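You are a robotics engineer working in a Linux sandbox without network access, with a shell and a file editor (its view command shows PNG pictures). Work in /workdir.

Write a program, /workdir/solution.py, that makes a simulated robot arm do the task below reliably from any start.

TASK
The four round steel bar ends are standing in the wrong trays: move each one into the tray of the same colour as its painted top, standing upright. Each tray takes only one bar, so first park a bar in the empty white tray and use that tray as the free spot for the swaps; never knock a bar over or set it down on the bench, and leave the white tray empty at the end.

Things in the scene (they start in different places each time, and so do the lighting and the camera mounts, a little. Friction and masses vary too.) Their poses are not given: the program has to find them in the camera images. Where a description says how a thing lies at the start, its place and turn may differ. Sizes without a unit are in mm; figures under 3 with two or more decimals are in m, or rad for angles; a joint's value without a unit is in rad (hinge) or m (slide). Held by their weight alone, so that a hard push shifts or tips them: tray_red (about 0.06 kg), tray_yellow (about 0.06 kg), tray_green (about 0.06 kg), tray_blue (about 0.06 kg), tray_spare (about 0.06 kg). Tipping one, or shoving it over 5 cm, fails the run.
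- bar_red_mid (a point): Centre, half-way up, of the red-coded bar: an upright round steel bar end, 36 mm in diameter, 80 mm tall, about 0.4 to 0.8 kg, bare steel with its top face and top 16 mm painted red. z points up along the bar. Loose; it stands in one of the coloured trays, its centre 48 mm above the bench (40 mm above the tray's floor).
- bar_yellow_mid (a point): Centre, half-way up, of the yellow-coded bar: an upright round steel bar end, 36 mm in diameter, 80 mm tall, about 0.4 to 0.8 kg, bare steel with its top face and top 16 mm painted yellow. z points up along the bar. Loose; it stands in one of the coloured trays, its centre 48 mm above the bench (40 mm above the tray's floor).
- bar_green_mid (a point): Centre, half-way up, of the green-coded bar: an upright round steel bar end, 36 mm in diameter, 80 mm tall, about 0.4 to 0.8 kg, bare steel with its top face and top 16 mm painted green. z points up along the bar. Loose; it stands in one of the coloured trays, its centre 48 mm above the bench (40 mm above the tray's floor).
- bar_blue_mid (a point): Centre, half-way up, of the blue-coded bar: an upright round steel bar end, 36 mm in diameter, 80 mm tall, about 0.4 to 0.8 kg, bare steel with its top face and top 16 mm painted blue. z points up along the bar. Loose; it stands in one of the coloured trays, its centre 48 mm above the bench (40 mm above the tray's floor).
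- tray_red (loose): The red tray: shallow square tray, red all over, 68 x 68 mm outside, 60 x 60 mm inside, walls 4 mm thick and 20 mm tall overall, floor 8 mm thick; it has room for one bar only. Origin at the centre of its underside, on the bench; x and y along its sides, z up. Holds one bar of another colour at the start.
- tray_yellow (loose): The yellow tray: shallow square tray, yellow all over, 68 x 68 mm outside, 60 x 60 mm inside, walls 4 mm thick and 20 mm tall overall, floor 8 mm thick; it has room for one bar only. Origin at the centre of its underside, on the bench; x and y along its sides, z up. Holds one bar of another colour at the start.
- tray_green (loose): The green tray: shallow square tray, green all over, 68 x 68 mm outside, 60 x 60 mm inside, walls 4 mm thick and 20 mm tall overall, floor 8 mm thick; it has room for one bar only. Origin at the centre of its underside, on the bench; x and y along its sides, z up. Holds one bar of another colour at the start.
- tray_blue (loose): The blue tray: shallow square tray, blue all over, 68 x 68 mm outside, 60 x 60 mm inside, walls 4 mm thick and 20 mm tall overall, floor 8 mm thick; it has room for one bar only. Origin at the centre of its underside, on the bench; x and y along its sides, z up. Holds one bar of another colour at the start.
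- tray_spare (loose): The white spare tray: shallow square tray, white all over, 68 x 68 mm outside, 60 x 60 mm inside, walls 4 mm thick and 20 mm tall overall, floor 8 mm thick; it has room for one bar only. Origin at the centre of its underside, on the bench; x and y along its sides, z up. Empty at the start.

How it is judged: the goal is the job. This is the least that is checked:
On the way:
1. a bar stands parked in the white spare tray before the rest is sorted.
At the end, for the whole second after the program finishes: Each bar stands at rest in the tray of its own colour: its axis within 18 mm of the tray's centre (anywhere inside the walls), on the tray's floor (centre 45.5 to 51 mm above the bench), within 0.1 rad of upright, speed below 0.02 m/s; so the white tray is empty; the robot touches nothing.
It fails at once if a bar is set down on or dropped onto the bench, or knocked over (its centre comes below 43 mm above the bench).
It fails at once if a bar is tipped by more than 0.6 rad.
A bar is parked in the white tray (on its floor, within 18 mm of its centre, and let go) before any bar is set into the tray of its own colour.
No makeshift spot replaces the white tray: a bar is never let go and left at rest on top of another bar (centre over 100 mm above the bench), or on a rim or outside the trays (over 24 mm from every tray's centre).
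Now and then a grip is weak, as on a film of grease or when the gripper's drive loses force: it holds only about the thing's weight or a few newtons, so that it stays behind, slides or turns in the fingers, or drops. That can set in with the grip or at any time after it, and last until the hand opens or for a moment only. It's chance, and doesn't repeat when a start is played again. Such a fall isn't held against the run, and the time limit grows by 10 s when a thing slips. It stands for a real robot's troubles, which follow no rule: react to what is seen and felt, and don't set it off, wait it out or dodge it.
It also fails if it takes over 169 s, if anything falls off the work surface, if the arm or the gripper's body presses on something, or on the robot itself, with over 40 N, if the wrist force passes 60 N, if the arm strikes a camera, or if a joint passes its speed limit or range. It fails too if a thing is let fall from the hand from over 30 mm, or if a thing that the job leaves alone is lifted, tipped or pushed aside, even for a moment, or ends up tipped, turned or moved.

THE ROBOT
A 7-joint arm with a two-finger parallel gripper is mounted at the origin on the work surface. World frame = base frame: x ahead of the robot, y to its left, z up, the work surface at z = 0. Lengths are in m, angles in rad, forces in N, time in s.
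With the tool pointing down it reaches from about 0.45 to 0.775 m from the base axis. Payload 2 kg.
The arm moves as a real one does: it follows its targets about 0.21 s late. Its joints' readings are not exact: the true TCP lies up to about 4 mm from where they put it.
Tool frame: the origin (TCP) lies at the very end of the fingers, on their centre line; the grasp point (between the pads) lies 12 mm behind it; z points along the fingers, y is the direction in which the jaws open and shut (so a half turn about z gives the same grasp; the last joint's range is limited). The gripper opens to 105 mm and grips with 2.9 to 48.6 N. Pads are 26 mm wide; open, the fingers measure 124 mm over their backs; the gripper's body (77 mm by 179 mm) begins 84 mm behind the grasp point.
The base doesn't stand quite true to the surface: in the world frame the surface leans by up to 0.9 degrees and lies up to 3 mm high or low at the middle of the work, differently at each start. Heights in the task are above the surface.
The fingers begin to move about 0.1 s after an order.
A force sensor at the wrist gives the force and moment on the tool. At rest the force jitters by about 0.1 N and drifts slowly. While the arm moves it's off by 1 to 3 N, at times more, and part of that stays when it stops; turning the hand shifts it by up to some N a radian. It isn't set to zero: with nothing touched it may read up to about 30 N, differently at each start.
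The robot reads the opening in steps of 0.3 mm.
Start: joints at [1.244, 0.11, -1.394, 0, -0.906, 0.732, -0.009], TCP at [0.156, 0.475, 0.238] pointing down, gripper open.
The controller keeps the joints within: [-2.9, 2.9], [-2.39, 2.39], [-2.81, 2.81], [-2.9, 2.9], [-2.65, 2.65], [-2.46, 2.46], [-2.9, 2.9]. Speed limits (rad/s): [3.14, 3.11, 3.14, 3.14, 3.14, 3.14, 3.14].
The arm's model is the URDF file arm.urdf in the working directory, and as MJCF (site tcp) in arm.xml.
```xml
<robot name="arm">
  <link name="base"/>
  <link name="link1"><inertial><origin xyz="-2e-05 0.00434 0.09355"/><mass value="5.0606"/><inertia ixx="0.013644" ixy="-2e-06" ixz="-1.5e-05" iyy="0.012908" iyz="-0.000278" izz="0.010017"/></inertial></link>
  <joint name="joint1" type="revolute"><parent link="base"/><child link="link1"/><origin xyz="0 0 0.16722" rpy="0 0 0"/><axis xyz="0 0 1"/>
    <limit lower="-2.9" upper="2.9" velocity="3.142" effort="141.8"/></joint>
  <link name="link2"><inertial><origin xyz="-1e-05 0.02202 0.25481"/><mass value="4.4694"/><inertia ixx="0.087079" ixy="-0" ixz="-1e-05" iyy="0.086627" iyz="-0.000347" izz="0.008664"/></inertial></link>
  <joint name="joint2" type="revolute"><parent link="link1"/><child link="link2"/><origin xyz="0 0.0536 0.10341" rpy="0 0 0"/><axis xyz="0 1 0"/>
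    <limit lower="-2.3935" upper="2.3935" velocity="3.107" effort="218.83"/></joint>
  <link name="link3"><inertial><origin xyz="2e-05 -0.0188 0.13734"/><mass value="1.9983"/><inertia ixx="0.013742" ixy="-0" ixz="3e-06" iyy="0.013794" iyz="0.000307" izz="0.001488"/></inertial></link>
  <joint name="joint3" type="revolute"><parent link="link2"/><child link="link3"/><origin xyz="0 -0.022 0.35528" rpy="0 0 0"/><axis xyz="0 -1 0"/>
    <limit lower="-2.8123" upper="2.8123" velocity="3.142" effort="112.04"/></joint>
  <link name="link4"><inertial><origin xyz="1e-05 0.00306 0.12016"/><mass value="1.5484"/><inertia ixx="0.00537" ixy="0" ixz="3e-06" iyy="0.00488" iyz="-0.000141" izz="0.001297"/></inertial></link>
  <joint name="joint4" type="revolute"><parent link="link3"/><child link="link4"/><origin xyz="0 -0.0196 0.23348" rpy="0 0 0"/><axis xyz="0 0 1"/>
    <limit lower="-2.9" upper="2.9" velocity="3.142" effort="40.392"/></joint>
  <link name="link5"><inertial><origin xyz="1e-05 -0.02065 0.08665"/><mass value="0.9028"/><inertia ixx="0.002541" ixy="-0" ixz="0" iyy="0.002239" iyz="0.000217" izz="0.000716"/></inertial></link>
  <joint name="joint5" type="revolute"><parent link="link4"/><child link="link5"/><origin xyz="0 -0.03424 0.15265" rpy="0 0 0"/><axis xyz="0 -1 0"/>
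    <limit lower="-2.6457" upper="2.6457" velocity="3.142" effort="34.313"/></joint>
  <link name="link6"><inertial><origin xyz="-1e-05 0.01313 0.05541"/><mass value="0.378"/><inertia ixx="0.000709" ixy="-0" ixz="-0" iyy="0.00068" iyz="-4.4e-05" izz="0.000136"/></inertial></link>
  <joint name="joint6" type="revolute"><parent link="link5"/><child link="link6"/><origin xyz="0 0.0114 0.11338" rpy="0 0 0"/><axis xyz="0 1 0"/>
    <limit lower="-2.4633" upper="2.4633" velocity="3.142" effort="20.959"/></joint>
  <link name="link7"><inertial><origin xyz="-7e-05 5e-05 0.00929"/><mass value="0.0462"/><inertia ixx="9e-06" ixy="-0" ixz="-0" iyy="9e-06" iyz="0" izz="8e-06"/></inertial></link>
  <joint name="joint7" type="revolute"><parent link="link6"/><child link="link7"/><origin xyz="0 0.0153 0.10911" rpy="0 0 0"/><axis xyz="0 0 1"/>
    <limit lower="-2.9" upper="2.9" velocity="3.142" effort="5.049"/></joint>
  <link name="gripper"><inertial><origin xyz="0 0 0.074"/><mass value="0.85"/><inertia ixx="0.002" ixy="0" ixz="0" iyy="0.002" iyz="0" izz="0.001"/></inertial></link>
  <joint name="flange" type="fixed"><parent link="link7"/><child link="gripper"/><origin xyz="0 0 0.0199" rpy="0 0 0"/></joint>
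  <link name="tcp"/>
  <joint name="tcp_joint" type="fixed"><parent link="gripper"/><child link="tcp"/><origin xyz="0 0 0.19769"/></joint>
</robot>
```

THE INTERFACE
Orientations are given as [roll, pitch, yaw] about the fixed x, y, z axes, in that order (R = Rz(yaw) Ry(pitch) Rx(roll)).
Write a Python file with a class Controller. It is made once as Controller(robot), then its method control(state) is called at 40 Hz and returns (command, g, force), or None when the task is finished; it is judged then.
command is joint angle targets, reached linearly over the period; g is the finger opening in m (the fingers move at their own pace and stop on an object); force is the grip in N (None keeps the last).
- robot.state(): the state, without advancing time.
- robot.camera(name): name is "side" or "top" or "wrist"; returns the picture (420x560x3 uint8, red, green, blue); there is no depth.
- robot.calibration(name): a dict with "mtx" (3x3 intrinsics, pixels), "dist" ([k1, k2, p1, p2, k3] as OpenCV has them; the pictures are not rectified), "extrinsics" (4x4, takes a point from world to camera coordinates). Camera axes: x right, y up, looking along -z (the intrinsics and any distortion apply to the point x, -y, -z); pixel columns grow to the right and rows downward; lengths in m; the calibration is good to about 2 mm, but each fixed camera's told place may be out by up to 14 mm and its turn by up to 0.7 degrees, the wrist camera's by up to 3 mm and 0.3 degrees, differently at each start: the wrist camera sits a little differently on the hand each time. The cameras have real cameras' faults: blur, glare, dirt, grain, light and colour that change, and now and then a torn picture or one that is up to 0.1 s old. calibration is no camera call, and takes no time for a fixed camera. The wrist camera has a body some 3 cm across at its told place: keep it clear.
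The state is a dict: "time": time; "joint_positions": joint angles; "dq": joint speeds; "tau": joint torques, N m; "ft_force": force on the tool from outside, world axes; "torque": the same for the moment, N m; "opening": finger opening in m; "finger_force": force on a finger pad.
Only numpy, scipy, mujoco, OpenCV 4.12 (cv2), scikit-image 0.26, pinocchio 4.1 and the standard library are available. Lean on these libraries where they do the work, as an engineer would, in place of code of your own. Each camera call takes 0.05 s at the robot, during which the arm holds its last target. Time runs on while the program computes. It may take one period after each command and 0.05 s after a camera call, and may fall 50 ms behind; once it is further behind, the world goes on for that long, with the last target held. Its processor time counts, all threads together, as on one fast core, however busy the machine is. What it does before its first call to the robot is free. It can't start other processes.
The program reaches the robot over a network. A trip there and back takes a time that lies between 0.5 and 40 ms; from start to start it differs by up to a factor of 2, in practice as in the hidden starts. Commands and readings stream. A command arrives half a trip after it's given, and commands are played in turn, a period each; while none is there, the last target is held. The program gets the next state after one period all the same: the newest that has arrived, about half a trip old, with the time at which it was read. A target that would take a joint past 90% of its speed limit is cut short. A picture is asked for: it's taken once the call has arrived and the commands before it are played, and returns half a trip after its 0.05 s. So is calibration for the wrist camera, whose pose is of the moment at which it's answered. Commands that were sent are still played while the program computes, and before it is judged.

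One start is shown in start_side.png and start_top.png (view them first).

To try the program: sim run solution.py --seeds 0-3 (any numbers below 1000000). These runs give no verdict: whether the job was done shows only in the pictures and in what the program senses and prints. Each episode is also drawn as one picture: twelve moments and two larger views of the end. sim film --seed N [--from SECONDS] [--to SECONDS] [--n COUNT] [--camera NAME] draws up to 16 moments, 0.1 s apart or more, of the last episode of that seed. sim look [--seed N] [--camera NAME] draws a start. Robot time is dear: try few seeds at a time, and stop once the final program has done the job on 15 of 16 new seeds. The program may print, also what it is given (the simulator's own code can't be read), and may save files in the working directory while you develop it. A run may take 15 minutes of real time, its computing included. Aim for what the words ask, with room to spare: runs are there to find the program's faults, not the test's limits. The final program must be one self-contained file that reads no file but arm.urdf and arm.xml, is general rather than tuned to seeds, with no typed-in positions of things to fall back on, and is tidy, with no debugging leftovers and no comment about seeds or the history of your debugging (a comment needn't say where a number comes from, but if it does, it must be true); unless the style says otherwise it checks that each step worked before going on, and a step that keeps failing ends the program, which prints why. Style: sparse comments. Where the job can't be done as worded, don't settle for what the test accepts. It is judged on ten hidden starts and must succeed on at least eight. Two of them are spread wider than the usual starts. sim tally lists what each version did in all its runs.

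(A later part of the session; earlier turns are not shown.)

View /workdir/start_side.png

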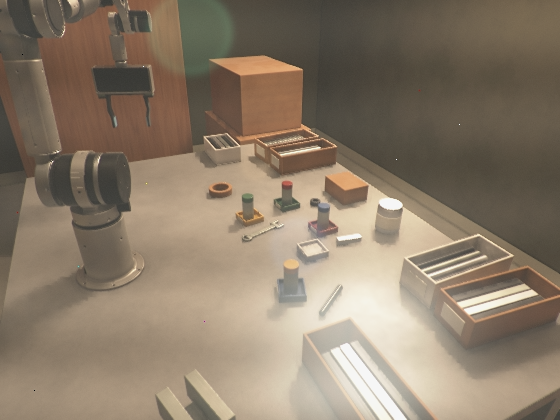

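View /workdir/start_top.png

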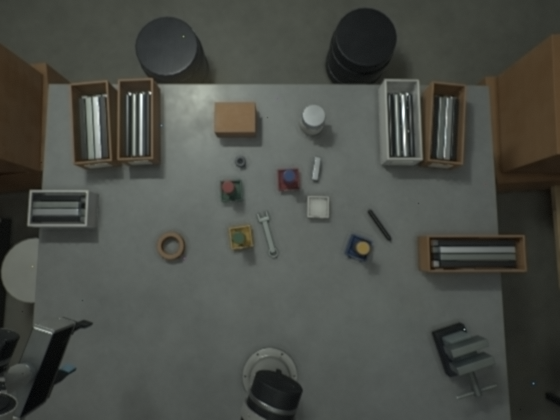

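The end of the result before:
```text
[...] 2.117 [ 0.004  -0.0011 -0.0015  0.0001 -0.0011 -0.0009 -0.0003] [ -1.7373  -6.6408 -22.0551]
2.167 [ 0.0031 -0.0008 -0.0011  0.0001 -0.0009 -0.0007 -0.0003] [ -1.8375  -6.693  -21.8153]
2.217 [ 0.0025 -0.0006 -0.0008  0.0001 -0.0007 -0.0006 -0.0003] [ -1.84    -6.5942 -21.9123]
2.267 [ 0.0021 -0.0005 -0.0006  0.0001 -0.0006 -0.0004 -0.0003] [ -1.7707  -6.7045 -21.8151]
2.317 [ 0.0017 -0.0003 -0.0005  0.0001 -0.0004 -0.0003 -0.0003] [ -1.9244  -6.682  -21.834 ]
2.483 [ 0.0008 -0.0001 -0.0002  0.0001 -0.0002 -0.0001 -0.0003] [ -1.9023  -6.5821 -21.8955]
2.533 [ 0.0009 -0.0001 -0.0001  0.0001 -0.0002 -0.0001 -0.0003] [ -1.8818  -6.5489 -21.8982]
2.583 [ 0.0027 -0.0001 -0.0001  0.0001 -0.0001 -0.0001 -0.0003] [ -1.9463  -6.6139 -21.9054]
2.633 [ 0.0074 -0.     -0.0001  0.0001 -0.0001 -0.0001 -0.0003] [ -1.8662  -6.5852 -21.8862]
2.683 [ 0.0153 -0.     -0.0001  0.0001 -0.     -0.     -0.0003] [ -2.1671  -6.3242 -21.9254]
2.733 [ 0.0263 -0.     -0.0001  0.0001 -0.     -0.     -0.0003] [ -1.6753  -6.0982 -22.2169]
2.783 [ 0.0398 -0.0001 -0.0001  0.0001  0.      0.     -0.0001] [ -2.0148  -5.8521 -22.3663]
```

```bash
cd /workdir; cat > solution.py <<'E'
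"""Sort four steel bars into the trays of their colours, using the white tray as the free spot."""
from collections import namedtuple

import cv2
import mujoco
import numpy as np
from scipy.optimize import linear_sum_assignment
from scipy.spatial.transform import Rotation

cv2.setNumThreads(1)

DT = 0.025
HUES = {"red": 0, "yellow": 43, "green": 140, "blue": 220}
COLOURS = list(HUES)
SPARE = "white"

BAR_RADIUS, BAR_LENGTH = 0.018, 0.080
TRAY_HALF, TRAY_RIM, TRAY_FLOOR = 0.034, 0.020, 0.008
BAR_TOP = TRAY_FLOOR + BAR_LENGTH

OPEN, GRIP = 0.080, 45.0
GRASP_DEPTH = 0.042  # fingertips below the top of the bar
HOVER = 0.135
CARRY = 0.165
SURVEY_HEIGHT = 0.25


class Failure(Exception):
    pass


def unit(angle):
    return np.array([np.cos(angle), np.sin(angle)])


def azimuth(p):
    return np.arctan2(p[1], p[0])


def gap(a, b):
    return np.linalg.norm(a[:2] - b[:2])


def down(heading):
    """Tool pointing down, with the wrist camera on the side that `heading` points to."""
    return Rotation.from_euler("xyz", [np.pi, 0, heading + np.pi]).as_matrix()


class Kinematics:
    def __init__(self, posture):
        self.model = mujoco.MjModel.from_xml_path("arm.xml")
        self.data = mujoco.MjData(self.model)
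        self.posture = posture.copy()

    def forward(self, q):
        self.data.qpos[:] = q
        mujoco.mj_kinematics(self.model, self.data)
        return self.data.site_xpos[0].copy(), self.data.site_xmat[0].reshape(3, 3).copy()

    def inverse(self, p, R, q, steps=3):
        q, J = q.copy(), np.zeros((6, 7))
        for _ in range(steps):
            p_now, R_now = self.forward(q)
            mujoco.mj_comPos(self.model, self.data)
            mujoco.mj_jacSite(self.model, self.data, J[:3], J[3:], 0)
            error = np.r_[p - p_now, Rotation.from_matrix(R @ R_now.T).as_rotvec()]
            pull = 0.05 * (self.posture - q) * [0, 1, 1, 1, 1, 1, 0]
            q += pull + J.T @ np.linalg.solve(J @ J.T + 1e-6 * np.eye(6), error - J @ pull)
        return q


def square_outline(angle, half=TRAY_HALF):
    """Points and normal angles; the middle of each side is left out, as a ring would match it too."""
    along = np.linspace(0.3, 0.92, 20) * half
    normals = np.repeat(angle + np.arange(4) * np.pi / 2, 40)
    along = np.tile(np.r_[along, -along], 4)
    return (half * unit(normals) + along * unit(normals + np.pi / 2)).T, normals


def circle_outline(radius=BAR_RADIUS):
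    normals = np.linspace(0, 2 * np.pi, 120, endpoint=False)
    return radius * unit(normals).T, normals


def edge_kernel(points, normals, res):
    n = int(np.abs(points).max() / res) + 2
    offsets = np.arange(-n, n + 1)
    wx, wy = (np.clip(1 - np.abs(offsets - points[:, [i]] / res), 0, 1) for i in (0, 1))
    return [np.float32((wy.T * w) @ wx / len(points)) for w in unit(2 * normals)]


class Shape:
    """Matched filters for a level outline, one per turn, with the points at which its colour is read."""

    def __init__(self, outlines, swatches, res):
        self.res, self.swatches = res, swatches
        self.kernels = [edge_kernel(*outline, res) for outline in outlines]

    @classmethod
    def tray(cls, res, turns):
        angles = np.arange(turns) * np.pi / 2 / turns
        return cls([square_outline(a) for a in angles], [square_outline(a, 0.030)[0] for a in angles], res)

    @classmethod
    def bar(cls, res):
        return cls([circle_outline()], [circle_outline(0.010)[0]], res)


TRAY_COARSE, TRAY_FINE = Shape.tray(0.002, 18), Shape.tray(0.001, 30)
BAR_COARSE, BAR_FINE = Shape.bar(0.002), Shape.bar(0.001)
OPPONENT = np.float32([[0.35, 0.35, 0.35], [1, -1, 0], [0.58, 0.58, -1.15]])
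Sighting = namedtuple("Sighting", "point score rgb eye")


class View:
    """A wrist picture, white-balanced on the bench."""

    PEDESTAL = 0.15

    def __init__(self, image, calibration):
        extrinsics = np.diag([1.0, -1, -1, 1]) @ calibration["extrinsics"]
        self.projection = calibration["mtx"] @ extrinsics[:3]
        self.eye = np.linalg.inv(extrinsics)[:3, 3]
        self.clear = np.zeros(image.shape[:2], np.uint8)
        self.clear[2:205, 2:-2] = 1  # the gripper hides the rest
        smooth = cv2.GaussianBlur(np.float32(cv2.medianBlur(image, 3)), (0, 0), 0.6)
        bench = np.median(smooth[:205:3, ::3].reshape(-1, 3), axis=0)
        self.log = np.log(smooth / np.maximum(bench, 1) + self.PEDESTAL)

    def rectify(self, centre, half, res):
        """The level plane through `centre` seen from straight above: picture, valid mask, origin."""
        n = 2 * round(half / res) + 1
        origin = centre[:2] - n // 2 * res
        H = self.projection @ [[res, 0, origin[0]], [0, res, origin[1]], [0, 0, centre[2]], [0, 0, 1]]
        picture = cv2.warpPerspective(self.log, H, (n, n), flags=cv2.INTER_LINEAR | cv2.WARP_INVERSE_MAP,
                                      borderMode=cv2.BORDER_REPLICATE)
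        valid = cv2.warpPerspective(self.clear, H, (n, n), flags=cv2.INTER_NEAREST | cv2.WARP_INVERSE_MAP)
        return picture, valid, origin

    def find(self, shape, centre, radius, threshold):
        """Matches of `shape` within `radius` of `centre` and at its height, best first."""
        res = shape.res
        picture, valid, origin = self.rectify(centre, radius + 0.052, res)
        channels = cv2.transform(picture, OPPONENT)
        gx, gy = cv2.Scharr(channels, -1, 1, 0) / 32, cv2.Scharr(channels, -1, 0, 1) / 32
        weight = valid / ((gx * gx + gy * gy).sum(2) + np.float32(25 * res) ** 2)
        cos2, sin2 = (gx * gx - gy * gy).sum(2) * weight, (2 * gx * gy).sum(2) * weight
        scores = np.array([cv2.filter2D(cos2, -1, c) + cv2.filter2D(sin2, -1, s) for c, s in shape.kernels])
        best = scores.max(0)
        peaks = (best == cv2.dilate(best, np.ones((21, 21), np.uint8))) & (best > threshold)
        found = []
        for y, x in np.argwhere(peaks):
            if gap(origin + res * np.array([x, y]), centre) > radius:
                continue
            crest = np.clip(best[y - 3:y + 4, x - 3:x + 4] - 0.9 * best[y, x], 0, None)
            m = cv2.moments(crest)
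            pixel = np.array([x - 3 + m["m10"] / m["m00"], y - 3 + m["m01"] / m["m00"]])
            u, v = np.round(shape.swatches[scores[:, y, x].argmax()] / res + pixel).astype(int).T
            rgb = np.exp(np.median(picture[v, u], axis=0)) - self.PEDESTAL
            found.append(Sighting(np.r_[origin + res * pixel, centre[2]], float(best[y, x]), rgb, self.eye))
        return sorted(found, key=lambda s: -s.score)


def likeness(rgb, colour):
    """How much a bench-relative colour looks like the named one, from 0 to 1."""
    hue, saturation, value = cv2.cvtColor(np.float32([[rgb]]), cv2.COLOR_RGB2HSV)[0, 0]
    if colour == SPARE:
        return np.clip(1.3 - saturation / 0.2, 0, 1) * np.clip((value - 0.7) / 0.5, 0, 1)
    off = (hue - HUES[colour] + 180) % 360 - 180
    spread = 45 if colour in ("green", "blue") else 20
    return np.exp(-0.5 * (off / spread) ** 2) * min(saturation / 0.3, 1)


class Track:
    """Sightings of one thing from several places."""

    def __init__(self, sightings):
        self.sightings = sightings
        self.weights = np.array([(s.score - 0.3) ** 2 for s in sightings])
        self.score = np.sum([s.score for s in sightings[:3]]) / 3
        A = np.diag([0, 0, 2e-4])
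        b = A @ sightings[0].point
        for s, w in zip(sightings, self.weights):
            ray = (s.point - s.eye) / np.linalg.norm(s.point - s.eye)
            across = w * (np.eye(3) - np.outer(ray, ray))
            A, b = A + across, b + across @ s.point
        self.point = np.linalg.solve(A, b)

    def likeness(self, colour):
        return np.average([likeness(s.rgb, colour) for s in self.sightings], weights=self.weights)


def tracks(views, shape, height, threshold):
    loose = [s for v in views for s in v.find(shape, np.r_[v.eye[:2], height], 0.25, threshold)]
    loose.sort(key=lambda s: -s.score)
    found = []
    while loose:
        first = loose[0].point
        found.append(Track([s for s in loose if gap(s.point, first) < 0.018]))
        loose = [s for s in loose if gap(s.point, first) >= 0.018]
    return [t for t in found if 0.35 < np.hypot(*t.point[:2]) < 0.82]


def assign(candidates, colours):
    merit = np.array([[t.score * t.likeness(c) for t in candidates] for c in colours]).reshape(len(colours), -1)
    rows, columns = linear_sum_assignment(merit, maximize=True)
    return {colours[r]: candidates[c] for r, c in zip(rows, columns) if merit[r, c] > 0.08}


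def read_layout(views):
    """Tray tracks and bar tracks by colour, and each bar's tray; None unless all of it fits together."""
    squares = tracks(views, TRAY_COARSE, TRAY_RIM, 0.36)
    discs = [d for d in tracks(views, BAR_COARSE, BAR_TOP, 0.55)
             if abs(d.point[2] - BAR_TOP) < 0.025 and any(gap(d.point, s.point) < 0.025 for s in squares)]
    bars = assign(discs, COLOURS)
    under = {c: max((s for s in squares if gap(s.point, bar.point) < 0.025), key=lambda s: s.score)
             for c, bar in bars.items()}
    trays = assign(list(under.values()), COLOURS)
    trays.update(assign([s for s in squares if all(gap(s.point, t.point) > 0.065 for t in trays.values())], [SPARE]))
    if len(trays) < 5:
        return None
    return trays, bars, {c: next(name for name, t in trays.items() if t is s) for c, s in under.items()}


class Controller:
    def __init__(self, robot):
        self.robot = robot
        self.state = robot.state()
        self.q = np.array(self.state["joint_positions"])
        self.kin = Kinematics(self.q)
        self.p, self.R = self.kin.forward(self.q)
        camera = np.linalg.inv(robot.calibration("wrist")["extrinsics"])[:3, 3]
        self.camera_offset = self.R.T @ (camera - self.p)
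        self.camera_error = np.zeros(3)
        self.opening, self.force = OPEN, GRIP
        self.plane = np.zeros(3)
        self.trays, self.bars, self.place_of = {}, {}, {}
        self.job = self.sort()

    def control(self, state):
        self.state = state
        try:
            next(self.job)
        except StopIteration:
            return None
        except Failure as why:
            print(f"Stopped: {why}")
            return None
        return self.q, self.opening, self.force

    def say(self, text):
        print(f"{self.state['time']:6.1f} s  {text}")

    # Motion

    def tcp(self):
        return self.kin.forward(self.state["joint_positions"])[0]

    def bench(self, p):
        return self.plane @ [p[0], p[1], 1]

    def above(self, p, height):
        return np.r_[p[:2], self.bench(p) + height]

    def aim(self, p, R):
        self.p, self.R = p, R
        self.q = self.kin.inverse(p, R, self.q)

    def wait(self, seconds):
        for _ in range(round(seconds / DT)):
            yield

    def settle(self):
        for _ in range(40):
            if np.linalg.norm(self.tcp() - self.p) < 0.0015 and np.abs(self.state["dq"]).max() < 0.02:
                return
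            yield

    def move(self, p, R=None, speed=0.35, accel=1.2):
        """Smooth move that swings about the base, so that it never cuts in towards it."""
        start, R0 = self.p, self.R
        a, b = (np.array([np.hypot(*v[:2]), azimuth(v), v[2]]) for v in (start, p))
        turn = Rotation.from_matrix((R0 if R is None else R) @ R0.T).as_rotvec()
        length = max(np.linalg.norm(p - start), 0.25 * np.linalg.norm(turn))
        n = int(max(np.pi / 2 * length / speed, np.pi * np.sqrt(length / 2 / accel)) / DT) + 1
        for u in 0.5 - 0.5 * np.cos(np.pi * np.arange(1, n + 1) / n):
            r, angle, z = a + u * (b - a)
            self.aim(np.r_[r * unit(angle), z], Rotation.from_rotvec(u * turn).as_matrix() @ R0)
            yield

    def mean_force(self, ticks=8):
        total = np.zeros(3)
        for _ in range(ticks):
            total += self.state["ft_force"]
            yield
        return total / ticks

    # Seeing

    def snap(self):
        yield from self.settle()
        yield from self.wait(0.1)
        image, calibration = self.robot.camera("wrist"), self.robot.calibration("wrist")
        yield
        return View(image, calibration)

    def look_over(self, p, turn=0.0, shift=0.0):
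        R = down(azimuth(p) + turn)
        target = self.above(p, HOVER) - np.r_[(R @ self.camera_offset)[:2] + shift * unit(azimuth(p) + np.pi / 2), 0]
        yield from self.move(target, R)
        return (yield from self.snap())

    def survey(self):
        views = []
        for radius, angles in ((0.41, (0.6, 0.2, -0.2, -0.6)), (0.57, (-0.5, -0.17, 0.17, 0.5))):
            for angle in angles:
                yield from self.move(np.r_[radius * unit(angle), SURVEY_HEIGHT], down(angle), speed=0.55, accel=2)
                views.append((yield from self.snap()))
        layout = read_layout(views)
        if not layout:
            raise Failure("could not make out five trays and four bars")
        trays, bars, self.place_of = layout
        tops = np.array([b.point for b in bars.values()])
        A = np.vstack([np.c_[tops[:, :2], np.ones(4)], [[0.15, 0, 0], [0, 0.15, 0]]])
        self.plane = np.linalg.lstsq(A, np.r_[tops[:, 2] - BAR_TOP, 0, 0], rcond=None)[0]
        self.trays = {c: t.point[:2] for c, t in trays.items()}
        self.bars = {c: b.point[:2] for c, b in bars.items()}
        self.say(f"bars stand in {self.place_of}")
        print(self.plane, {c: (t.point.round(4), round(t.score, 2), round(t.likeness(c), 2)) for c, t in trays.items()})
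        print({c: (t.point.round(4), round(t.score, 2), round(t.likeness(c), 2)) for c, t in bars.items()})

    def see_tray(self, view, name):
        found = view.find(TRAY_FINE, self.above(self.trays[name], TRAY_RIM), 0.03, 0.3)
        if found:
            print('   tray', name, found[0].point.round(4), round(found[0].score, 2), round(likeness(found[0].rgb, name), 2))
            self.trays[name] = found[0].point[:2]
        return bool(found)

    def see_bar(self, view, colour, near):
        found = [s for s in view.find(BAR_FINE, self.above(near, BAR_TOP), 0.03, 0.45) if likeness(s.rgb, colour) > 0.2]
        if found:
            print('   bar', colour, found[0].point.round(4), round(found[0].score, 2), round(likeness(found[0].rgb, colour), 2))
            self.bars[colour] = found[0].point[:2]
        return bool(found)

    def calibrate(self, colour):
        """Looking at one bar with the hand turned both ways shows how the camera is off on the hand."""
        A, b = [], []
        for turn in (1.3, -1.3):
            view = yield from self.look_over(self.bars[colour], turn)
            if self.see_bar(view, colour, self.bars[colour]):
                A.append(np.c_[np.eye(2), self.R[:2, :2]])
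                b.append(self.bars[colour])
        self.camera_error[:2] = np.linalg.lstsq(np.vstack(A), np.concatenate(b), rcond=None)[0][2:]
        print('camera error', self.camera_error)

    # Handling

    def holding(self):
        return self.state["opening"] > 1.5 * BAR_RADIUS

    def transfer(self, colour, tray):
        view = yield from self.look_over(self.trays[tray])
        if not self.see_tray(view, tray):
            raise Failure("no tray")
        goal = self.trays[tray] - (self.R @ self.camera_error)[:2]
        view = yield from self.look_over(self.bars[colour])
        if not self.see_bar(view, colour, self.bars[colour]):
            raise Failure("no bar")
        self.see_tray(view, self.place_of[colour])
        spot = self.bars[colour] - (self.R @ self.camera_error)[:2]
        yield from self.move(self.above(spot, HOVER - 0.015))
        yield from self.move(self.above(spot, BAR_TOP - GRASP_DEPTH), speed=0.15)
        yield from self.settle()
        empty = yield from self.mean_force()
        self.say("grip")
        self.opening = 0.0
        yield from self.wait(0.8)
        yield from self.move(self.above(spot, CARRY), speed=0.15, accel=0.5)
        yield from self.settle()
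        weight = (empty - (yield from self.mean_force()))[2]
        self.say(f"weight {weight:.1f} opening {self.state['opening']}")
        yield from self.snap()
        if self.holding():
            yield from self.move(self.above(goal, CARRY), down(azimuth(goal)), speed=0.25, accel=0.6)
            yield from self.snap()
        if self.holding():
            seat = self.above(goal, BAR_TOP - GRASP_DEPTH)
            yield from self.move(seat + [0, 0, 0.04], speed=0.15, accel=0.5)
            yield from self.settle()
            base = yield from self.mean_force()
            while self.state["ft_force"][2] - base[2] < 3 and self.p[2] > seat[2] - 0.015:
                self.aim(self.p - [0, 0, 0.012 * DT], self.R)
                yield
            self.say(f"touch at {self.tcp()[2] - seat[2]:.4f}")
            self.aim(np.r_[self.p[:2], self.tcp()[2]], self.R)
            yield from self.wait(0.4)
        else:
            self.say("DROPPED")
        self.opening = OPEN
        yield from self.wait(0.7)
        yield from self.move(self.above(self.p, max(HOVER, self.p[2])), speed=0.2)
        view = yield from self.look_over(self.trays[tray])
        if not self.see_bar(view, colour, self.trays[tray]):
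            yield from self.move(self.above(self.p, 0.25))
            yield from self.snap()
            raise Failure("not placed")
        self.see_tray(view, tray)
        self.say(f"{colour} in {tray}, off by {gap(self.bars[colour], self.trays[tray]):.4f}")
        self.place_of[colour] = tray

    def sort(self):
        yield from self.survey()
        yield from self.calibrate(min(COLOURS, key=lambda c: gap(self.bars[c], self.trays[SPARE])))
        while wrong := [c for c in COLOURS if self.place_of[c] != c]:
            free = next(t for t in self.trays if t not in self.place_of.values())
            colour = free if free != SPARE else min(wrong, key=lambda c: gap(self.bars[c], self.trays[SPARE]))
            yield from self.transfer(colour, free)
        self.say("done")
E
cat > dev/tail.py <<'E'


import pickle as _pk, os as _os
_Base = Controller
class _Rob:
    def __init__(s, r, shots): s.r, s.shots, s.t = r, shots, 0
    def state(s): return s.r.state()
    def camera(s, n):
        im = s.r.camera(n); s.shots.append([n, im, None, s.t]); return im
    def calibration(s, n):
        c = s.r.calibration(n)
        if s.shots: s.shots[-1][2] = c
        return c
class Controller(_Base):
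    def __init__(s, robot):
        s._shots, s._log = [], []
        s._id = "%d" % abs(hash(float(robot.calibration('top')['extrinsics'][0, 3])) % 100000)
        print('log id', s._id)
        super().__init__(_Rob(robot, s._shots))
    def control(s, st):
        s.robot.t = st['time']
        try:
            r = super().control(st)
        except Exception:
            import traceback; print(traceback.format_exc()); r = None
        s._log.append((st, s.p.copy(), s.opening, s.force, s.tcp()))
        if r is None: _pk.dump((s._shots, s._log), open('dev/log_%s.pkl' % s._id, 'wb'))
        return r
E
cat > dev/go.sh <<'E'
cd /workdir; cat solution.py dev/tail.py > dev/run.py; sim run dev/run.py --seeds $1
E
bash dev/go.sh 0-3
```

```text
seed 0: ran (131.39 s, 3.58 s of it while the program computed)
  peaks (forces smoothed over 0.04 s; joint_speed as a share of its limit): {'wrist_N': 7.75, 'joint_speed': 0.49}
  printed:
    log id 76336
      10.6 s  bars stand in {'red': 'blue', 'yellow': 'green', 'green': 'yellow', 'blue': 'red'}
    [0.00039648 0.00623156 0.00632427] {'red': (array([ 0.6305, -0.0973,  0.0208]), np.float64(0.75), np.float64(0.97)), 'yellow': (array([ 0.6409, -0.2682,  0.019 ]), np.float64(0.65), np.float64(0.99)), 'green': (array([ 0.4946, -0.274 ,  0.0247]), np.float64(0.54), np.float64(0.79)), 'blue': (array([0.617 , 0.0742, 0.0245]), np.float64(0.77), np.float64(0.99)), 'white': (array([0.5645, 0.2222, 0.0265]), np.float64(0.84), np.float64(0.95))}
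    {'red': (array([0.624 , 0.0746, 0.0955]), np.float64(0.92), np.float64(0.98)), 'yellow': (array([ 0.4943, -0.2738,  0.0927]), np.float64(0.59), np.float64(0.95)), 'green': (array([ 0.6409, -0.2713,  0.0927]), np.float64(0.54), np.float64(0.85)), 'blue': (array([ 0.6322, -0.0997,  0.0938]), np.float64(0.9), np.float64(1.0))}
       bar red [0.6265 0.074  0.095 ] 0.98 1.0
       bar red [0.6256 0.0753 0.095 ] 0.98 0.98
    camera error [ 0.00074043 -0.00039919  0.        ]
       tray white [0.566  0.2227 0.0279] 0.97 1.0
       bar red [0.6256 0.0741 0.095 ] 0.98 1.0
       tray blue [0.6185 0.0732 0.027 ] 0.92 1.0
      23.7 s  grip
      26.2 s  weight 5.6 opening 0.035256
      32.8 s  touch at 0.0004
       bar red [0.566  0.2223 0.0959] 0.96 1.0
       tray white [0.5661 0.2228 0.0279] 0.97 1.0
      35.8 s  red in white, off by 0.0005
       tray blue [0.6182 0.0733 0.027 ] 0.92 1.0
       bar blue [ 0.6338 -0.1009  0.094 ] 0.98 1.0
       tray red [ 0.6318 -0.0985  0.026 ] 0.95 1.0
      40.6 s  grip
      43.0 s  weight 6.6 opening 0.035256
      49.7 s  touch at 0.0004
       bar blue [0.6177 0.073  0.095 ] 0.8 1.0
       tray blue [0.6178 0.0733 0.027 ] 0.91 1.0
      52.8 s  blue in blue, off by 0.0003
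       tray red [ 0.6318 -0.0986  0.026 ] 0.97 1.0
       bar red [0.566  0.2225 0.0959] 0.96 1.0
       tray white [0.5659 0.2229 0.0279] 0.96 1.0
      58.1 s  grip
      60.6 s  weight 5.8 opening 0.035256
      68.2 s  touch at -0.0006
       bar red [ 0.6314 -0.0982  0.094 ] 0.72 1.0
       tray red [ 0.6319 -0.0982  0.026 ] 0.96 1.0
      71.2 s  red in red, off by 0.0006
       tray white [0.5662 0.2229 0.0279] 0.97 1.0
       bar green [ 0.642  -0.2729  0.0929] 0.96 0.78
       tray yellow [ 0.6409 -0.27    0.0249] 0.97 1.0
      77.6 s  grip
      80.1 s  weight 5.7 opening 0.035256
      88.6 s  touch at 0.0011
       bar green [0.5662 0.2226 0.0959] 0.88 0.83
       tray white [0.5661 0.2226 0.0279] 0.97 1.0
      91.6 s  green in white, off by 0.0002
       tray yellow [ 0.6408 -0.27    0.0249] 0.97 1.0
       bar yellow [ 0.4957 -0.2748  0.0928] 0.98 0.99
       tray green [ 0.4941 -0.2742  0.0248] 0.82 0.9
      97.6 s  grip
     100.0 s  weight 6.6 opening 0.035256
     106.8 s  touch at 0.0002
       bar yellow [ 0.641  -0.2703  0.0929] 0.67 1.0
       tray yellow [ 0.6409 -0.2698  0.0249] 0.97 1.0
     109.8 s  yellow in yellow, off by 0.0005
       tray green [ 0.4933 -0.2745  0.0248] 0.8 0.89
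       bar green [0.5664 0.2229 0.0959] 0.88 0.82
       tray white [0.5661 0.2231 0.0279] 0.96 1.0
     115.7 s  grip
     118.2 s  weight 5.6 opening 0.035256
     126.9 s  touch at -0.0010
       bar green [ 0.4935 -0.274   0.0928] 0.73 0.84
       tray green [ 0.4938 -0.2745  0.0248] 0.8 0.83
     129.9 s  green in green, off by 0.0006
     129.9 s  done
seed 1: ran (117.42 s, 3.3 s of it while the program computed)
  peaks (forces smoothed over 0.04 s; joint_speed as a share of its limit): {'wrist_N': 11.16, 'joint_speed': 0.53}
  printed:
    log id 77080
      10.5 s  bars stand in {'red': 'green', 'yellow': 'blue', 'green': 'yellow', 'blue': 'red'}
    [-0.0113125   0.00215775  0.00915357] {'red': (array([ 0.4073, -0.1872,  0.0296]), np.float64(0.56), np.float64(0.96)), 'yellow': (array([ 0.579 , -0.3364,  0.017 ]), np.float64(0.76), np.float64(0.95)), 'green': (array([0.6862, 0.1536, 0.0206]), np.float64(0.55), np.float64(0.61)), 'blue': (array([0.4823, 0.2045, 0.0285]), np.float64(0.5), np.float64(0.88)), 'white': (array([ 0.6144, -0.033 ,  0.021 ]), np.float64(0.87), np.float64(1.0))}
    {'red': (array([0.6874, 0.1577, 0.0891]), np.float64(0.58), np.float64(1.0)), 'yellow': (array([0.4848, 0.2033, 0.0926]), np.float64(0.63), np.float64(0.97)), 'green': (array([ 0.5803, -0.3331,  0.0892]), np.float64(0.88), np.float64(0.99)), 'blue': (array([ 0.4094, -0.1907,  0.0929]), np.float64(0.62), np.float64(1.0))}
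       bar red [0.6877 0.156  0.0897] 0.95 1.0
       bar red [0.6916 0.1581 0.0897] 0.96 1.0
    camera error [0.00059564 0.0022084  0.        ]
       tray white [ 0.6161 -0.0334  0.0221] 0.95 1.0
       bar red [0.6893 0.1587 0.0897] 0.96 1.0
       tray green [0.6868 0.1541 0.0217] 0.85 0.99
      23.3 s  grip
      25.8 s  weight 4.7 opening 0.035256
      32.6 s  touch at 0.0006
       bar red [ 0.616  -0.0332  0.0901] 0.97 0.92
       tray white [ 0.6162 -0.033   0.0221] 0.96 0.89
      35.5 s  red in white, off by 0.0003
       tray green [0.6862 0.1544 0.0217] 0.87 0.97
       bar green [ 0.5823 -0.334   0.0899] 0.97 1.0
       tray yellow [ 0.5795 -0.3377  0.0219] 0.97 0.95
      41.5 s  grip
      44.0 s  weight 7.7 opening 0.035256
      52.7 s  touch at -0.0014
       bar green [0.6858 0.1541 0.0897] 0.6 0.95
       tray green [0.6866 0.1537 0.0217] 0.83 0.96
      55.8 s  green in green, off by 0.0010
       tray yellow [ 0.5795 -0.3377  0.0219] 0.97 0.95
       bar yellow [0.4866 0.2044 0.0921] 0.99 0.97
       tray blue [0.4838 0.2062 0.0241] 0.93 0.96
      62.9 s  grip
      65.4 s  weight 6.6 opening 0.035256
      74.2 s  touch at 0.0019
       bar yellow [ 0.5799 -0.3361  0.0899] 0.88 0.9
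       tray yellow [ 0.5798 -0.3374  0.0219] 0.97 0.95
      77.2 s  yellow in yellow, off by 0.0013
       tray blue [0.4839 0.206  0.0241] 0.94 1.0
       bar blue [ 0.4102 -0.1908  0.0921] 0.99 1.0
       tray red [ 0.4082 -0.1874  0.0241] 0.95 0.99
      84.0 s  grip
      86.4 s  weight 6.5 opening 0.035256
      94.5 s  touch at -0.0010
       bar blue [0.4839 0.2058 0.0921] 0.62 1.0
       tray blue [0.484  0.206  0.0241] 0.93 1.0
      97.6 s  blue in blue, off by 0.0002
       tray red [ 0.4078 -0.1874  0.0241] 0.95 0.99
       bar red [ 0.6163 -0.0332  0.0901] 0.97 0.9
       tray white [ 0.6164 -0.0329  0.0221] 0.96 0.88
     103.3 s  grip
     105.8 s  weight 4.8 opening 0.035256
     113.0 s  touch at 0.0006
       bar red [ 0.4074 -0.1861  0.0921] 0.86 0.98
       tray red [ 0.408  -0.187   0.0241] 0.95 1.0
     115.9 s  red in red, off by 0.0011
     115.9 s  done
seed 2: ran (102.92 s, 3.08 s of it while the program computed)
  peaks (forces smoothed over 0.04 s; joint_speed as a share of its limit): {'wrist_N': 8.93, 'joint_speed': 0.5}
  printed:
    log id 54176
      10.5 s  bars stand in {'red': 'green', 'yellow': 'blue', 'green': 'yellow', 'blue': 'red'}
    [-0.00507399  0.01010008  0.00570843] {'red': (array([0.4527, 0.1965, 0.0262]), np.float64(0.54), np.float64(0.89)), 'yellow': (array([0.6281, 0.041 , 0.0211]), np.float64(0.79), np.float64(0.96)), 'green': (array([ 0.6629, -0.2375,  0.0254]), np.float64(0.52), np.float64(0.26)), 'blue': (array([0.5813, 0.1639, 0.0224]), np.float64(0.66), np.float64(1.0)), 'white': (array([ 0.4687, -0.269 ,  0.0189]), np.float64(0.72), np.float64(1.0))}
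    {'red': (array([ 0.6701, -0.2331,  0.0875]), np.float64(0.62), np.float64(0.97)), 'yellow': (array([0.5815, 0.1658, 0.0926]), np.float64(0.93), np.float64(0.95)), 'green': (array([0.6295, 0.04  , 0.0907]), np.float64(0.85), np.float64(0.86)), 'blue': (array([0.4508, 0.2012, 0.0939]), np.float64(0.61), np.float64(1.0))}
       bar red [ 0.6727 -0.2344  0.088 ] 0.98 0.94
       bar red [ 0.672  -0.2316  0.0879] 0.98 1.0
    camera error [ 0.00124964 -0.00084502  0.        ]
       tray white [ 0.4703 -0.2693  0.0206] 0.95 1.0
       bar red [ 0.6713 -0.2333  0.088 ] 0.98 0.92
       tray green [ 0.6675 -0.2361  0.0199] 0.78 0.68
      24.5 s  grip
      27.0 s  weight 6.0 opening 0.035256
      34.0 s  touch at -0.0017
       bar red [ 0.4699 -0.2696  0.0886] 0.96 0.98
       tray white [ 0.4703 -0.2691  0.0206] 0.96 1.0
      37.0 s  red in white, off by 0.0007
       tray green [ 0.6676 -0.236   0.0199] 0.81 0.95
       bar green [0.6305 0.0407 0.0909] 0.96 0.98
       tray yellow [0.6291 0.0423 0.0229] 0.97 0.93
      42.3 s  grip
      44.8 s  weight 6.8 opening 0.035256
      52.0 s  touch at 0.0004
       bar green [ 0.668  -0.2354  0.0879] 0.83 0.95
       tray green [ 0.6676 -0.236   0.0199] 0.8 0.82
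      55.0 s  green in green, off by 0.0007
       tray yellow [0.6292 0.0424 0.0229] 0.97 0.91
       bar yellow [0.5825 0.1669 0.0924] 0.99 0.96
       tray blue [0.5821 0.1651 0.0244] 0.92 1.0
      60.0 s  grip
      62.5 s  weight 7.8 opening 0.035256
      69.0 s  touch at 0.0005
       bar yellow [0.6294 0.0429 0.0909] 0.88 0.95
       tray yellow [0.6291 0.0424 0.0229] 0.97 0.92
      72.0 s  yellow in yellow, off by 0.0006
       tray blue [0.5821 0.1652 0.0244] 0.93 1.0
       bar blue [0.4519 0.2023 0.0935] 0.97 1.0
       tray red [0.4536 0.1984 0.0254] 0.95 0.93
      76.5 s  grip
      79.0 s  weight 7.3 opening 0.035256
      85.6 s  touch at 0.0012
       bar blue [0.5827 0.1655 0.0924] 0.76 1.0
       tray blue [0.582  0.1651 0.0244] 0.92 1.0
      88.5 s  blue in blue, off by 0.0007
       tray red [0.4537 0.1984 0.0254] 0.96 0.92
       bar red [ 0.47   -0.2701  0.0886] 0.97 0.99
       tray white [ 0.4704 -0.2695  0.0206] 0.95 1.0
      94.3 s  grip
      96.8 s  weight 0.2 opening 0.000312
      96.9 s  DROPPED
    Stopped: not placed
seed 3: ran (129.79 s, 3.57 s of it while the program computed)
  peaks (forces smoothed over 0.04 s; joint_speed as a share of its limit): {'wrist_N': 8.61, 'joint_speed': 0.5}
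  printed:
    log id 94920
      10.6 s  bars stand in {'red': 'green', 'yellow': 'blue', 'green': 'red', 'blue': 'yellow'}
    [0.00143317 0.00624709 0.00122892] {'red': (array([ 0.6178, -0.2351,  0.0238]), np.float64(0.76), np.float64(0.99)), 'yellow': (array([ 0.4553, -0.0795,  0.0152]), np.float64(0.7), np.float64(0.97)), 'green': (array([0.5357, 0.289 , 0.0191]), np.float64(0.68), np.float64(0.79)), 'blue': (array([0.5514, 0.0628, 0.0195]), np.float64(0.68), np.float64(1.0)), 'white': (array([0.4705, 0.178 , 0.0225]), np.float64(0.58), np.float64(1.0))}
    {'red': (array([0.5342, 0.2885, 0.0915]), np.float64(0.91), np.float64(0.99)), 'yellow': (array([0.5483, 0.0652, 0.0917]), np.float64(0.92), np.float64(0.99)), 'green': (array([ 0.616 , -0.2332,  0.0882]), np.float64(0.86), np.float64(0.97)), 'blue': (array([ 0.4533, -0.0789,  0.0888]), np.float64(0.83), np.float64(1.0))}
       bar red [0.5345 0.2892 0.0918] 0.97 1.0
       bar red [0.5356 0.2879 0.0918] 0.97 0.99
    camera error [-0.00089689  0.00018508  0.        ]
       tray white [0.4717 0.1784 0.023 ] 0.97 1.0
       bar red [0.5356 0.289  0.0918] 0.97 0.99
       tray green [0.538  0.2903 0.0238] 0.83 0.99
      23.3 s  grip
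      25.8 s  weight 5.1 opening 0.035256
      32.5 s  touch at -0.0007
       bar red [0.4712 0.178  0.091 ] 0.95 0.99
       tray white [0.4716 0.1787 0.023 ] 0.96 0.85
      35.4 s  red in white, off by 0.0008
       tray green [0.5383 0.2911 0.0238] 0.88 0.99
       bar green [ 0.6169 -0.2342  0.0887] 0.99 0.99
       tray red [ 0.6198 -0.236   0.0206] 0.97 1.0
      41.4 s  grip
      43.8 s  weight 6.9 opening 0.035256
      52.8 s  touch at -0.0020
       bar green [0.538  0.2916 0.0918] 0.86 0.99
       tray green [0.5379 0.2905 0.0238] 0.84 0.99
      55.8 s  green in green, off by 0.0011
       tray red [ 0.6199 -0.2362  0.0206] 0.96 0.99
       bar red [0.4712 0.1779 0.091 ] 0.95 0.99
       tray white [0.4716 0.1786 0.023 ] 0.97 0.85
      62.7 s  grip
      65.2 s  weight 5.3 opening 0.035256
      73.2 s  touch at 0.0032
       bar red [ 0.6204 -0.2369  0.0886] 0.88 1.0
       tray red [ 0.6198 -0.2359  0.0206] 0.96 0.99
      76.1 s  red in red, off by 0.0012
       tray white [0.4716 0.1787 0.023 ] 0.97 1.0
       bar yellow [0.5506 0.0653 0.0904] 0.99 0.99
       tray blue [0.5528 0.0633 0.0224] 0.94 0.99
      81.8 s  grip
      84.2 s  weight 7.4 opening 0.035256
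      90.9 s  touch at -0.0013
       bar yellow [0.4714 0.1786 0.091 ] 0.95 0.99
       tray white [0.4717 0.1784 0.023 ] 0.97 0.82
      93.9 s  yellow in white, off by 0.0004
       tray blue [0.553  0.0635 0.0224] 0.95 0.99
       bar blue [ 0.4538 -0.0794  0.0894] 0.98 1.0
       tray yellow [ 0.4568 -0.0808  0.0214] 0.96 0.97
      98.6 s  grip
     101.1 s  weight 7.0 opening 0.035256
     107.7 s  touch at 0.0013
       bar blue [0.5536 0.0638 0.0904] 0.87 1.0
       tray blue [0.5525 0.0635 0.0224] 0.93 0.99
     110.6 s  blue in blue, off by 0.0011
       tray yellow [ 0.457  -0.0809  0.0214] 0.96 0.98
       bar yellow [0.4714 0.1789 0.091 ] 0.96 0.99
       tray white [0.4718 0.1789 0.023 ] 0.96 1.0
     115.7 s  grip
     118.2 s  weight 7.4 opening 0.035256
     125.3 s  touch at 0.0004
       bar yellow [ 0.4573 -0.0811  0.0894] 0.88 0.98
       tray yellow [ 0.4571 -0.0805  0.0214] 0.96 0.98
     128.2 s  yellow in yellow, off by 0.0006
     128.2 s  done
seed 0 drawn, picture: /workdir/pics/film_10_0.png
seed 1 drawn, picture: /workdir/pics/film_10_1.png
seed 2 drawn, picture: /workdir/pics/film_10_2.png
seed 3 drawn, picture: /workdir/pics/film_10_3.png
4 run
```

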